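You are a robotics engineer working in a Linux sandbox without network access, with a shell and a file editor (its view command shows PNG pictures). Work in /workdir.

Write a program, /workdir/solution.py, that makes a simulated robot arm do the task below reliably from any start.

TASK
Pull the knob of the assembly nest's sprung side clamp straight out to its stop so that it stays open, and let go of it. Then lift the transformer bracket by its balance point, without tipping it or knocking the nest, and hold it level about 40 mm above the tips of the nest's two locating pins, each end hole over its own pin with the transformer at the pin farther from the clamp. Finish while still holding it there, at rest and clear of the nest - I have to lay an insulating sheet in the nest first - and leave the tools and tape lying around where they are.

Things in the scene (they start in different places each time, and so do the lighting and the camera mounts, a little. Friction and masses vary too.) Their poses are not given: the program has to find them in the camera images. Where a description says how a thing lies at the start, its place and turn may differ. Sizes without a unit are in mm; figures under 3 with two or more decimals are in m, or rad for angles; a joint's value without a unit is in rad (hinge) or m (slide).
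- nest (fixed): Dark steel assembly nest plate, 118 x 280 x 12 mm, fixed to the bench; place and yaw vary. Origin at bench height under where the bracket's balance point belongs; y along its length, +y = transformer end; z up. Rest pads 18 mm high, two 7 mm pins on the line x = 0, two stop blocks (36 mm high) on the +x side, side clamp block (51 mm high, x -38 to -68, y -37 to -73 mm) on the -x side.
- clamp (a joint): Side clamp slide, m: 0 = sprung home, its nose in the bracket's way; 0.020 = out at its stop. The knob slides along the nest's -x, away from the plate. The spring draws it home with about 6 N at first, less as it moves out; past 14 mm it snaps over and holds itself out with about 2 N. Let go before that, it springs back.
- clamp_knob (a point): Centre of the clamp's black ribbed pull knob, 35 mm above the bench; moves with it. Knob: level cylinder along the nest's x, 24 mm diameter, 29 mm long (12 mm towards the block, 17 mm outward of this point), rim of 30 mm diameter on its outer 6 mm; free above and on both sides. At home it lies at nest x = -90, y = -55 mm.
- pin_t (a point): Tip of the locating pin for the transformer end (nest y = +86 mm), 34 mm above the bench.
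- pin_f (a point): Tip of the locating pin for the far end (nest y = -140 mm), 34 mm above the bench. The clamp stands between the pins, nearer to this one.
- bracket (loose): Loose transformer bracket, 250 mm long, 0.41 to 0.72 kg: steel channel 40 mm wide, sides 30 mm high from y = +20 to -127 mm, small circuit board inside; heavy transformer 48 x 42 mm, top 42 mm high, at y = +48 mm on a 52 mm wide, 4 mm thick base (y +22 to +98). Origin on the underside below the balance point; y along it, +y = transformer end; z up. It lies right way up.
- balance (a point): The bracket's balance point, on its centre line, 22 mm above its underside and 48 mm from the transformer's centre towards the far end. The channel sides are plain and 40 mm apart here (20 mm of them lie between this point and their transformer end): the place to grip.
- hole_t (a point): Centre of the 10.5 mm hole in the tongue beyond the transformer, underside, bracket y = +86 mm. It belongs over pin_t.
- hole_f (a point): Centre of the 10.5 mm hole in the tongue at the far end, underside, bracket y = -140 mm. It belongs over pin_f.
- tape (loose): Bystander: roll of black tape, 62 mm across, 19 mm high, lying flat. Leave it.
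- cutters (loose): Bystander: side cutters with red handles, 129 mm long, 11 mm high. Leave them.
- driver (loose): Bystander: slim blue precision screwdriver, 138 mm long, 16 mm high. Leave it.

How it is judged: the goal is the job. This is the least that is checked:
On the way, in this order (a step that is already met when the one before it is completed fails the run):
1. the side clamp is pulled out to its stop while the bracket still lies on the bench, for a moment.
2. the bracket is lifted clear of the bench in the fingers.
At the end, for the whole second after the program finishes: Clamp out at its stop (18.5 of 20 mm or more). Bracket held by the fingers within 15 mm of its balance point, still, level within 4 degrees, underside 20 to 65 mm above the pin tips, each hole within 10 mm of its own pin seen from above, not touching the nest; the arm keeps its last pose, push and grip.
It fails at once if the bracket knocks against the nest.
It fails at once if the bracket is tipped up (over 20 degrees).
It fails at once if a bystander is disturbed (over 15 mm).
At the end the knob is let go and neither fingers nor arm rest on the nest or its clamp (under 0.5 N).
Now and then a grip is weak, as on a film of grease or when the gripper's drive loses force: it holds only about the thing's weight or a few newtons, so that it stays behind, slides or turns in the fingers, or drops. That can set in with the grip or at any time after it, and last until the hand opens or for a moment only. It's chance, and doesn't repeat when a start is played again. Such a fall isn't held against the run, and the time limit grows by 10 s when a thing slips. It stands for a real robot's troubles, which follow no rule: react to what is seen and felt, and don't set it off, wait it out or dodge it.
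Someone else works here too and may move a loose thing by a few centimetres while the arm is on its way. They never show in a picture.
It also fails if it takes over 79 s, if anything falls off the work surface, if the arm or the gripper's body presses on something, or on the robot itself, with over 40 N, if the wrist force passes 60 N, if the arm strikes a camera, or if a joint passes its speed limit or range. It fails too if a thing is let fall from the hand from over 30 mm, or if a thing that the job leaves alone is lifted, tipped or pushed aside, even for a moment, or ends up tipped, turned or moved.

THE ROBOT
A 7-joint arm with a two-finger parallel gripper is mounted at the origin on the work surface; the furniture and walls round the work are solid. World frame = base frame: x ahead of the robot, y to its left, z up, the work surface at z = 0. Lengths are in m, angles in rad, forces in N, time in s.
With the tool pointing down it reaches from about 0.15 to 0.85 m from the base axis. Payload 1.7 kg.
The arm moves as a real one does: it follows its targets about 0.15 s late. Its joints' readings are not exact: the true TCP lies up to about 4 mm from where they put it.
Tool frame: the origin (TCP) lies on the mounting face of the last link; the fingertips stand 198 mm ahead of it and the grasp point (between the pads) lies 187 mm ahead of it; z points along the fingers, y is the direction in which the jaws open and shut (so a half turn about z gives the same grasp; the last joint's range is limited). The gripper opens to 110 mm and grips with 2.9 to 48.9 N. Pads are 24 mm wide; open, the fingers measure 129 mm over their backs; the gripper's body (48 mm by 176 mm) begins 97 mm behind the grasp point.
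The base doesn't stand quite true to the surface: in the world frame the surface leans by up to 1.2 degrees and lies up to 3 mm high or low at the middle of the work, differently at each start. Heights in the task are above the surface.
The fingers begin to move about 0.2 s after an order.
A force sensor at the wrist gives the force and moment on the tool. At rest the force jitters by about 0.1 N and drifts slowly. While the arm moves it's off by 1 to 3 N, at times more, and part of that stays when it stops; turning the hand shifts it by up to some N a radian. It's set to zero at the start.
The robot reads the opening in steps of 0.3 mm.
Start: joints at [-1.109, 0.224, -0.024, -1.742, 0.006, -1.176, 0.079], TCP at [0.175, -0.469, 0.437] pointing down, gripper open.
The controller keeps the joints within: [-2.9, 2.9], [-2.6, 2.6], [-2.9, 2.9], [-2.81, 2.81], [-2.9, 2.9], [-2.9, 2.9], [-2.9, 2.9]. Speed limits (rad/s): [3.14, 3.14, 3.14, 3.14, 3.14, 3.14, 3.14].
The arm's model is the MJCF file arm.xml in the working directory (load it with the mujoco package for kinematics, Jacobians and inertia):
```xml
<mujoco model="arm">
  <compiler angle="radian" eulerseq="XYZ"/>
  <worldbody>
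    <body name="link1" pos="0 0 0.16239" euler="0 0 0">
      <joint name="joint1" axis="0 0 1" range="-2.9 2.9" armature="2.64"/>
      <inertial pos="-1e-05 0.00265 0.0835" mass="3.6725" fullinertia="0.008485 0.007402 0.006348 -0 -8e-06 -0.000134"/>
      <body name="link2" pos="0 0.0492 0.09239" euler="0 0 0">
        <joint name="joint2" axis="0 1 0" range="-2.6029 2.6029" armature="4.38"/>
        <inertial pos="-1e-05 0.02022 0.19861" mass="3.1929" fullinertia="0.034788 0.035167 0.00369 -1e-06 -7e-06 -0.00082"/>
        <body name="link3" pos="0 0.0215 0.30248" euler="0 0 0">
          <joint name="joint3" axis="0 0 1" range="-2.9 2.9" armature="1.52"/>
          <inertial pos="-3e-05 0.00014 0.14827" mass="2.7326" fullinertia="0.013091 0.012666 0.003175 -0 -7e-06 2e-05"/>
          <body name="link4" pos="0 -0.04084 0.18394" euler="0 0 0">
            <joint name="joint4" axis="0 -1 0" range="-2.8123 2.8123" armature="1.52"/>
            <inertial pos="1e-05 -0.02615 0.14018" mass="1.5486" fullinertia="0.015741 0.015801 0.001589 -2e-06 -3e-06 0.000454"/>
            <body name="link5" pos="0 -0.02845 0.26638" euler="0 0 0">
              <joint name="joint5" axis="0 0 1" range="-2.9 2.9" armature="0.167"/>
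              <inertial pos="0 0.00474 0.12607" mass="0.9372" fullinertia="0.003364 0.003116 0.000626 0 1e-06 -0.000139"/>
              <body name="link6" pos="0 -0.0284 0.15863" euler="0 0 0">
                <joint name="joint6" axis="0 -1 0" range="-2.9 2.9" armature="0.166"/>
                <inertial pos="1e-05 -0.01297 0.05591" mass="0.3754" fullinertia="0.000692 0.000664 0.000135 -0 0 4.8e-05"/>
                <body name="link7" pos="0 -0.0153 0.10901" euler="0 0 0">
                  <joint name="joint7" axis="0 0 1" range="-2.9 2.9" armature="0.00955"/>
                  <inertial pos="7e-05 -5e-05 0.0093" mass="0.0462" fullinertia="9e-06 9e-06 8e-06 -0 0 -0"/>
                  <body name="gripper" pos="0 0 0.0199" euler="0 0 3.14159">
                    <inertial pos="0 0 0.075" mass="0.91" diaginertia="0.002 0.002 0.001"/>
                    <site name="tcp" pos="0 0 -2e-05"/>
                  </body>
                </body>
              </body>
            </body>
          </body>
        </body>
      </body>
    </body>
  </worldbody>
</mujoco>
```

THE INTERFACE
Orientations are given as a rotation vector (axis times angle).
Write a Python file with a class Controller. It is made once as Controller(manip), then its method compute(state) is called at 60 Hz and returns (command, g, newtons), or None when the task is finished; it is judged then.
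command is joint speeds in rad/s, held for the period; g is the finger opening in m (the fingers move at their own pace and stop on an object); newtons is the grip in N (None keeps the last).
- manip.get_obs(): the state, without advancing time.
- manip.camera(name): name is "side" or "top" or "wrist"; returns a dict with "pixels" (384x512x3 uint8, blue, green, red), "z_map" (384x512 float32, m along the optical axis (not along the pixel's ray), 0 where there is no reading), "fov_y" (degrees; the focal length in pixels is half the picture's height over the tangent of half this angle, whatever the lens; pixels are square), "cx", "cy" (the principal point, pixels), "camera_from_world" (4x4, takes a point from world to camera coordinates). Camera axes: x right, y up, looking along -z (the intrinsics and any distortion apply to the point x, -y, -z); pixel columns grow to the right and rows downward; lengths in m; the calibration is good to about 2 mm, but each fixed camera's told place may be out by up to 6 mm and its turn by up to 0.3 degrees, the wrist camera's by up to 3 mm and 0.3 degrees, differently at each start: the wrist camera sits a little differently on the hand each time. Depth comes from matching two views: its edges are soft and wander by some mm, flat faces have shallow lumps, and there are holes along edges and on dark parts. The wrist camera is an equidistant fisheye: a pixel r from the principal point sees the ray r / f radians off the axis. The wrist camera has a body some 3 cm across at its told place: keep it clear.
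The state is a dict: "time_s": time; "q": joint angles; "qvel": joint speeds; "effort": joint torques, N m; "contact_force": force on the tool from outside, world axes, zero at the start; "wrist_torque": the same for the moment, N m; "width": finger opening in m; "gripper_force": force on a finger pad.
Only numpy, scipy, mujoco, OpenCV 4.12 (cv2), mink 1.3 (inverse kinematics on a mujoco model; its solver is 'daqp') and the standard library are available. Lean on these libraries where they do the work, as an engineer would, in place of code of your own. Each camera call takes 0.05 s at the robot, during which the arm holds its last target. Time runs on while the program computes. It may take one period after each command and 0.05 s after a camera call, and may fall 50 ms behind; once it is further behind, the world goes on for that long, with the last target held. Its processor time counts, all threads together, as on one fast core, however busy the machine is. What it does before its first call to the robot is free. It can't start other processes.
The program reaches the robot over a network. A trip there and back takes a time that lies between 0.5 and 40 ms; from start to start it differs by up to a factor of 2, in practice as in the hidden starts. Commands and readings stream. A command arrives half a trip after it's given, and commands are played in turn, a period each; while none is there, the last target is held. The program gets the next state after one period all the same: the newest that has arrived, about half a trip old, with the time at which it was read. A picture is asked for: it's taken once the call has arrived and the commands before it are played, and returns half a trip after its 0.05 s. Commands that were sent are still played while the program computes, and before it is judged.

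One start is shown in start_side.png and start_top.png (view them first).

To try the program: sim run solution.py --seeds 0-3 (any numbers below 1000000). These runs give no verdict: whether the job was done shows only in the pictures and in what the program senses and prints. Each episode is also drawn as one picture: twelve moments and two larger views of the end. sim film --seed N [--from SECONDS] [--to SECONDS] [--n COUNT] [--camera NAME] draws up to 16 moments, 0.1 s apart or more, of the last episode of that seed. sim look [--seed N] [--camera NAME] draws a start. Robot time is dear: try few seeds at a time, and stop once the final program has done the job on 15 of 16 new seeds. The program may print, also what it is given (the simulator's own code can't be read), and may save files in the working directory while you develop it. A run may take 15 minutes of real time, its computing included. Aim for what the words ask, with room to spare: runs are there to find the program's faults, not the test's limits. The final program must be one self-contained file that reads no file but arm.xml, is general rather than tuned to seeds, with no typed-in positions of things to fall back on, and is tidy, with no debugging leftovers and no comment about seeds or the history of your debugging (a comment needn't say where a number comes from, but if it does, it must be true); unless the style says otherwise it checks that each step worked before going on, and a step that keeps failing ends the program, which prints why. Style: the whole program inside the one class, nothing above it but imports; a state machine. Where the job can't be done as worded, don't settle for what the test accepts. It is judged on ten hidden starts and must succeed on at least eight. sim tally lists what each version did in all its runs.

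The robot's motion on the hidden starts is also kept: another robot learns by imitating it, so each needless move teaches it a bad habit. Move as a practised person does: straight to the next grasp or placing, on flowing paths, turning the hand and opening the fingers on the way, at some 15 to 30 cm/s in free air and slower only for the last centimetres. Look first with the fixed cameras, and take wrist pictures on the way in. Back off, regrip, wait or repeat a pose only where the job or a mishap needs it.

View /workdir/start_side.png

View /workdir/start_top.png

```bash
cd /workdir; ls -la; sim --help; nproc; python -V; python -c "import matplotlib; print(matplotlib.__version__)"
```

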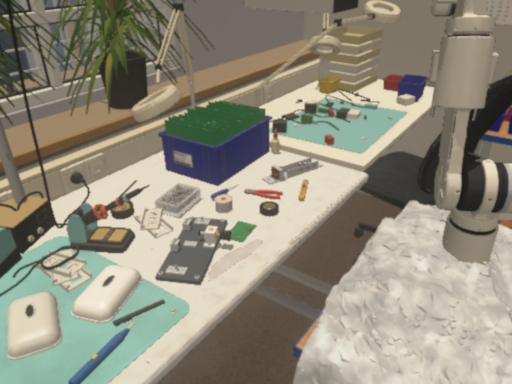

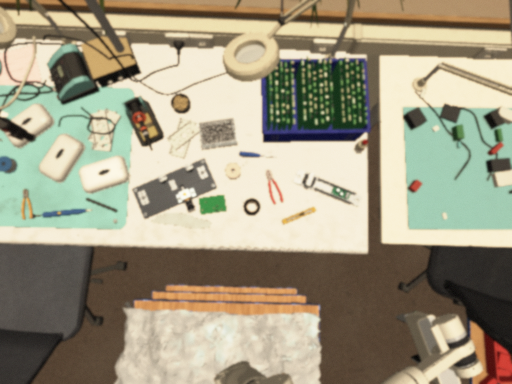

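```text
total 580
drwxr-xr-x  3 agent agent   4096 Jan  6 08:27 .
drwxr-xr-x 23 root  root    4096 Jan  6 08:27 ..
-rw-r--r--  1 agent agent   2394 Jan  1  1970 arm.xml
drwxr-xr-x  2 agent agent   4096 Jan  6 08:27 pics
-rw-r--r--  1 agent agent 282537 Jan  1  1970 start_side.png
-rw-r--r--  1 agent agent 291385 Jan  1  1970 start_top.png
usage: sim [-h] {run,look,film,tally} ...

positional arguments:
  {run,look,film,tally}

options:
  -h, --help            show this help message and exit
4
Python 3.13.15
Traceback (most recent call last):
  File "<string>", line 1, in <module>
    import matplotlib; print(matplotlib.__version__)
    ^^^^^^^^^^^^^^^^^
ModuleNotFoundError: No module named 'matplotlib'
```

```bash
cd /workdir; sim run --help; sim look --help; sim film --help; ls pics; mkdir -p data
cat > cap.py <<'E'
import numpy as np, pickle, time, os
class Controller:
    def __init__(s, m): s.m=m
    def compute(s, st):
        d={n:s.m.camera(n) for n in ('top','side','wrist')}
        d['st']=st
        d['top2']=s.m.camera('top')
        k=len(os.listdir('/workdir/data'))
        pickle.dump(d,open(f'/workdir/data/c{time.time():.2f}.pkl','wb'))
        print(st, {n:{k:v for k,v in d[n].items() if k not in('pixels','z_map')} for n in ('top','side','wrist')})
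        return None
E
sim run cap.py --seeds 0-0; ls data pics
```

```text
usage: sim run [-h] [--seeds SEEDS] [--film] program

positional arguments:
  program

options:
  -h, --help     show this help message and exit
  --seeds SEEDS
  --film
usage: sim look [-h] [--seed SEED] [--camera CAMERA]

options:
  -h, --help       show this help message and exit
  --seed SEED
  --camera CAMERA
usage: sim film [-h] [--seed SEED] [--from START] [--to STOP] [--n N]
                [--camera CAMERA]

options:
  -h, --help       show this help message and exit
  --seed SEED
  --from START
  --to STOP
  --n N
  --camera CAMERA
seed 0: ran (1.56 s)
  peaks (forces smoothed over 0.04 s; joint_speed as a share of its limit): {'wrist_N': 0.01, 'joint_speed': 0.0}
  printed:
    {'time_s': 0.0, 'q': array([-1.1093073 ,  0.22360383, -0.0238311 , -1.74244759,  0.00580668,
           -1.17580396,  0.0792225 ]), 'qvel': array([-6.41797873e-04, -3.77627600e-04, -7.06864484e-04,  5.10869495e-04,
            4.43476388e-05,  5.24599882e-04,  1.51829349e-04]), 'effort': array([-1.24580499e-01, -2.06913300e+01, -7.35488069e-01,  1.18823579e+01,
           -4.80202350e-01,  5.47133344e-02,  1.08579987e-02]), 'contact_force': array([0., 0., 0.]), 'wrist_torque': array([-0.00221986, -0.00143589, -0.00333903]), 'gripper_force': 0.0, 'width': 0.11031999999999999} {'top': {'fov_y': 49.82853595875656, 'cx': 253.19407317620082, 'cy': 192.28288434977915, 'camera_from_world': array([[ 2.63552975e-03, -9.99954524e-01, -9.16533743e-03,
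             1.80045535e-02],
           [ 9.90845635e-01,  1.37421165e-03,  1.34992738e-01,
            -6.14453667e-01],
           [-1.34974004e-01, -9.43721196e-03,  9.90804197e-01,
            -1.39085692e+00],
           [ 0.00000000e+00,  0.00000000e+00,  0.00000000e+00,
             1.00000000e+00]])}, 'side': {'fov_y': 48.41131385628442, 'cx': 259.9760235499258, 'cy': 193.88894885707532, 'camera_from_world': array([[-0.81955133, -0.57267063, -0.0195952 ,  0.48115768],
           [ 0.27396102, -0.42164363,  0.86438534, -0.21319553],
           [-0.50327028,  0.70303983,  0.50244802, -1.05496153],
           [ 0.        ,  0.        ,  0.        ,  1.        ]])}, 'wrist': {'fov_y': 65.70646984690485, 'cx': 255.93296674655488, 'cy': 189.53843734579712, 'camera_from_world': array([[-9.37260560e-01, -3.48629661e-01, -4.11812079e-05,
             4.98106277e-03],
           [ 3.35515421e-01, -9.01971957e-01, -2.71801382e-01,
            -4.46596554e-01],
           [ 9.47208796e-02, -2.54762533e-01,  9.62353369e-01,
            -5.58837870e-01],
           [ 0.00000000e+00,  0.00000000e+00,  0.00000000e+00,
             1.00000000e+00]])}}
1 run
data:
c1799224096.36.pkl

pics:
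```

```bash
cd /workdir; sim run cap.py --seeds 1-11 >/dev/null; ls data pics . ; cat > lib.py <<'E'
import numpy as np, pickle, glob, cv2
def load(): return [pickle.load(open(f,'rb')) for f in sorted(glob.glob('/workdir/data/c*.pkl'))]
def cloud(c,fish=False):
    h,w=c['z_map'].shape; f=h/2/np.tan(np.radians(c['fov_y'])/2)
    u,v=np.meshgrid(np.arange(w),np.arange(h)); x=(u-c['cx'])/f; y=(v-c['cy'])/f
    if fish:
        r=np.hypot(x,y)+1e-9; k=np.tan(r)/r; x=x*k;y=y*k
    z=c['z_map']; P=np.stack([x*z,-y*z,-z],-1)
    T=np.linalg.inv(c['camera_from_world'])
    return P@T[:3,:3].T+T[:3,3]
E
python - <<'E'
from lib import *
D=load()
ims=[cv2.resize(d['top']['pixels'][100:260,100:400],None,fx=2,fy=2,interpolation=cv2.INTER_CUBIC) for d in D]
cv2.imwrite('a.png',np.vstack([np.hstack(ims[i:i+3]) for i in range(0,12,3)]))
ims=[]
for d in D:
    P=cloud(d['top']); im=cv2.applyColorMap(np.clip((P[...,2]+.015)/.07*255,0,255).astype('u1'),cv2.COLORMAP_TURBO); im[d['top']['z_map']==0]=0
    ims.append(cv2.resize(im[100:260,100:400],None,fx=2,fy=2,interpolation=cv2.INTER_NEAREST))
    print([np.linalg.inv(d[n]['camera_from_world'])[:3,3].round(3) for n in('top','side','wrist')])
cv2.imwrite('b.png',np.vstack([np.hstack(ims[i:i+3]) for i in range(0,12,3)]))
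cv2.imwrite('c.png',np.vstack([np.hstack([D[i]['wrist']['pixels'],D[i]['side']['pixels']]) for i in (0,1)]))
E
```

```text
.:
arm.xml
cap.py
data
pics
start_side.png
start_top.png

data:
c1799224096.36.pkl
c1799224118.15.pkl
c1799224118.33.pkl
c1799224118.41.pkl
c1799224119.44.pkl
c1799224124.83.pkl
c1799224124.92.pkl
c1799224125.38.pkl
c1799224126.15.pkl
c1799224130.02.pkl
c1799224130.19.pkl
c1799224130.36.pkl

pics:
[array([0.421, 0.006, 1.461]), array([-0.078,  0.927,  0.724]), array([ 0.207, -0.543,  0.416])]
[array([ 0.401, -0.017,  1.481]), array([-0.058,  0.925,  0.739]), array([ 0.207, -0.543,  0.416])]
[array([ 0.393, -0.005,  1.471]), array([-0.093,  0.929,  0.715]), array([ 0.207, -0.543,  0.416])]
[array([0.444, 0.013, 1.457]), array([-0.049,  0.941,  0.743]), array([ 0.207, -0.543,  0.416])]
[array([0.44 , 0.015, 1.455]), array([-0.063,  0.944,  0.742]), array([ 0.207, -0.544,  0.416])]
[array([ 0.397, -0.016,  1.48 ]), array([-0.05 ,  0.918,  0.735]), array([ 0.207, -0.544,  0.416])]
[array([ 0.426, -0.014,  1.486]), array([-0.065,  0.928,  0.75 ]), array([ 0.207, -0.543,  0.416])]
[array([ 0.408, -0.003,  1.45 ]), array([-0.083,  0.905,  0.715]), array([ 0.207, -0.543,  0.416])]
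[array([0.406, 0.019, 1.473]), array([-0.045,  0.945,  0.73 ]), array([ 0.207, -0.543,  0.416])]
[array([ 0.43 , -0.005,  1.488]), array([-0.054,  0.95 ,  0.728]), array([ 0.207, -0.544,  0.416])]
[array([0.414, 0.015, 1.48 ]), array([-0.05 ,  0.921,  0.719]), array([ 0.207, -0.543,  0.416])]
[array([0.387, 0.018, 1.447]), array([-0.079,  0.937,  0.701]), array([ 0.207, -0.543,  0.416])]
```

View /workdir/a.png

View /workdir/b.png

View /workdir/c.png

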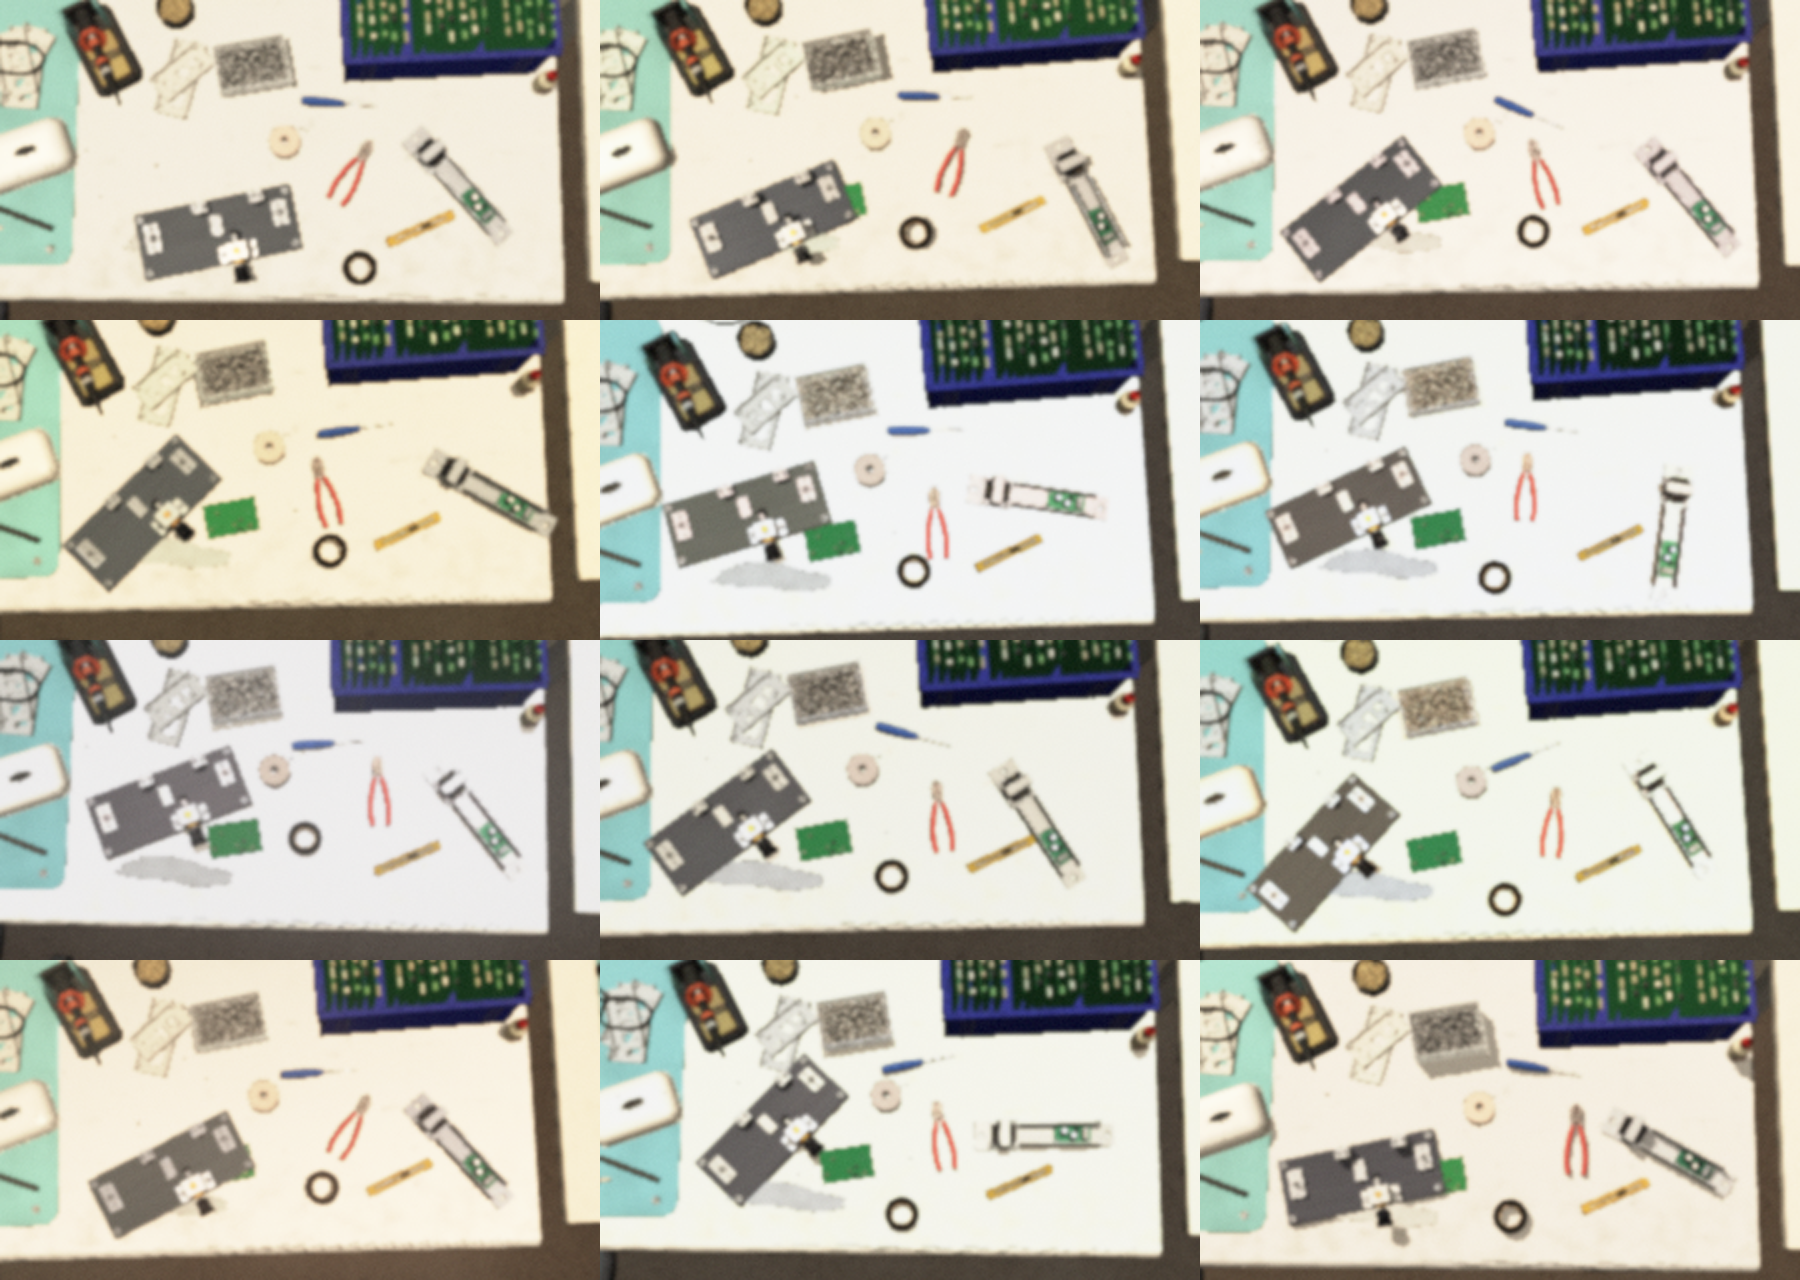

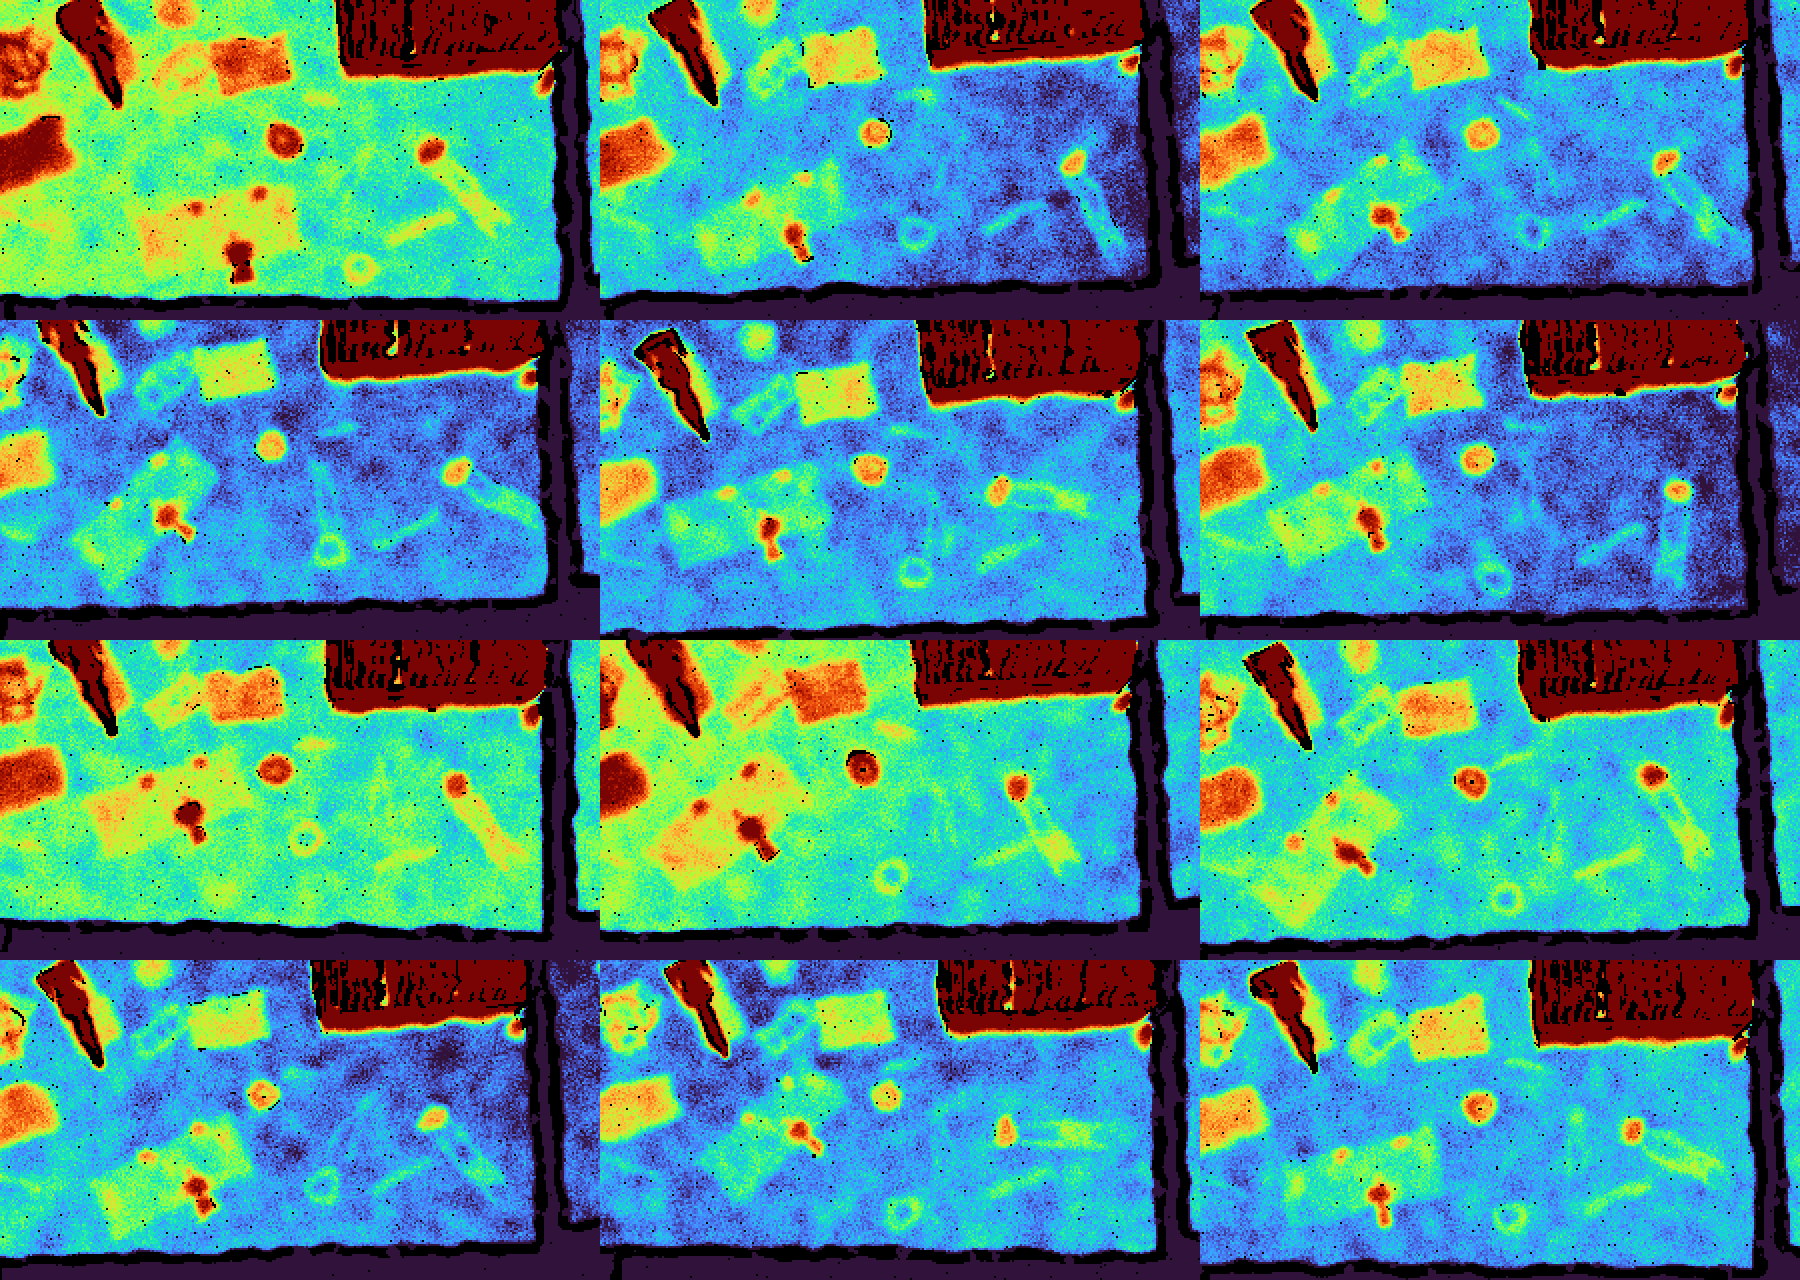

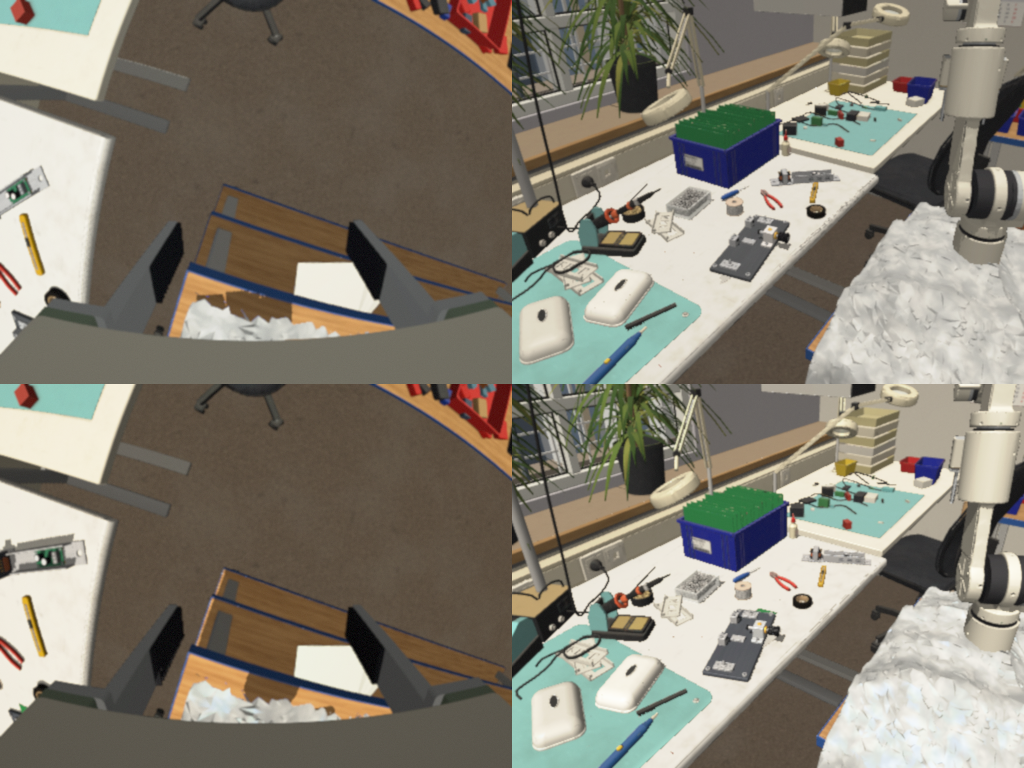

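```bash
cd /workdir; cat >> lib.py <<'E'
def ortho(c,z,x0,x1,y0,y1,res,fish=False):
    X,Y=np.meshgrid(np.arange(x1,x0,-res),np.arange(y1,y0,-res),indexing='ij')
    P=np.stack([X,Y,X*0+z],-1); uv=proj(c,P,fish).astype('f4')
    return cv2.remap(c['pixels'],uv[...,0],uv[...,1],cv2.INTER_CUBIC), uv
def proj(c,P,fish):
    T=c['camera_from_world']; Q=P@T[:3,:3].T+T[:3,3]; f=192/np.tan(np.radians(c['fov_y'])/2)
    x=Q[...,0]/-Q[...,2]; y=Q[...,1]/Q[...,2]
    if fish:
        r=np.hypot(x,y)+1e-9;k=np.arctan(r)/r;x=x*k;y=y*k
    return np.stack([c['cx']+f*x,c['cy']+f*y],-1)
E
python - <<'E'
from lib import *
import mujoco
D=load(); d=D[0]
m=mujoco.MjModel.from_xml_path('arm.xml'); da=mujoco.MjData(m)
for d in D[:4]:
    da.qpos[:]=d['st']['q']; mujoco.mj_forward(m,da)
    T=np.eye(4);T[:3,:3]=da.site_xmat[0].reshape(3,3);T[:3,3]=da.site_xpos[0]
    print((np.linalg.inv(T)@np.linalg.inv(d['wrist']['camera_from_world'])).round(4), d['wrist']['fov_y'],d['wrist']['cx'],d['wrist']['cy'])
print(T.round(3))
d=D[0]
im,uv=ortho(d['top'],0,0.2,1.1,-0.6,0.7,0.002)
P=cloud(d['top']); P[d['top']['z_map']==0]=-1
H=np.full(im.shape[:2],-.05)
for c in ('top','side'):
  P=cloud(d[c])[d[c]['z_map']>0]
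  i=((1.1-P[:,0])/.002).astype(int);j=((.7-P[:,1])/.002).astype(int);k=(i>=0)&(j>=0)&(i<H.shape[0])&(j<H.shape[1])
  np.maximum.at(H,(i[k],j[k]),P[k,2])
H=cv2.dilate(H,np.ones((3,3)))
h=cv2.applyColorMap(np.clip((H+.05)/.5*255,0,255).astype('u1'),cv2.COLORMAP_TURBO)
for I in (im,h):
  for x in np.arange(.3,1.1,.1): cv2.putText(I,f'{x:.1f}',(0,int((1.1-x)/.002)),0,.4,(0,0,255)); cv2.line(I,(0,int((1.1-x)/.002)),(650,int((1.1-x)/.002)),(128,128,128))
  for y in np.arange(-.5,.7,.1): cv2.putText(I,f'{y:.1f}',(int((.7-y)/.002),440),0,.4,(0,0,255)); cv2.line(I,(int((.7-y)/.002),0),(int((.7-y)/.002),450),(128,128,128))
cv2.imwrite('a.png',np.hstack([im,h]))
E
```

View /workdir/a.png

```text
[[-7.000e-04  9.624e-01  2.716e-01  8.170e-02]
 [ 1.000e+00  7.000e-04  2.000e-04 -4.500e-03]
 [-0.000e+00  2.716e-01 -9.624e-01  2.050e-02]
 [ 0.000e+00  0.000e+00  0.000e+00  1.000e+00]] 65.70646984690485 255.93296674655488 189.53843734579712
[[-7.000e-04  9.624e-01  2.716e-01  8.170e-02]
 [ 1.000e+00  7.000e-04  2.000e-04 -4.500e-03]
 [-0.000e+00  2.716e-01 -9.624e-01  2.050e-02]
 [ 0.000e+00  0.000e+00  0.000e+00  1.000e+00]] 65.70646984690485 255.93296674655488 189.53843734579712
[[-7.000e-04  9.624e-01  2.716e-01  8.170e-02]
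 [ 1.000e+00  7.000e-04  2.000e-04 -4.500e-03]
 [-0.000e+00  2.716e-01 -9.624e-01  2.050e-02]
 [ 0.000e+00  0.000e+00  0.000e+00  1.000e+00]] 65.70646984690485 255.93296674655488 189.53843734579712
[[-7.000e-04  9.624e-01  2.716e-01  8.170e-02]
 [ 1.000e+00  7.000e-04  2.000e-04 -4.500e-03]
 [-0.000e+00  2.716e-01 -9.624e-01  2.050e-02]
 [ 0.000e+00  0.000e+00  0.000e+00  1.000e+00]] 65.70646984690485 255.93296674655488 189.53843734579712
[[ 0.349 -0.937 -0.     0.175]
 [-0.937 -0.349  0.    -0.468]
 [-0.    -0.    -1.     0.437]
 [ 0.     0.     0.     1.   ]]
```

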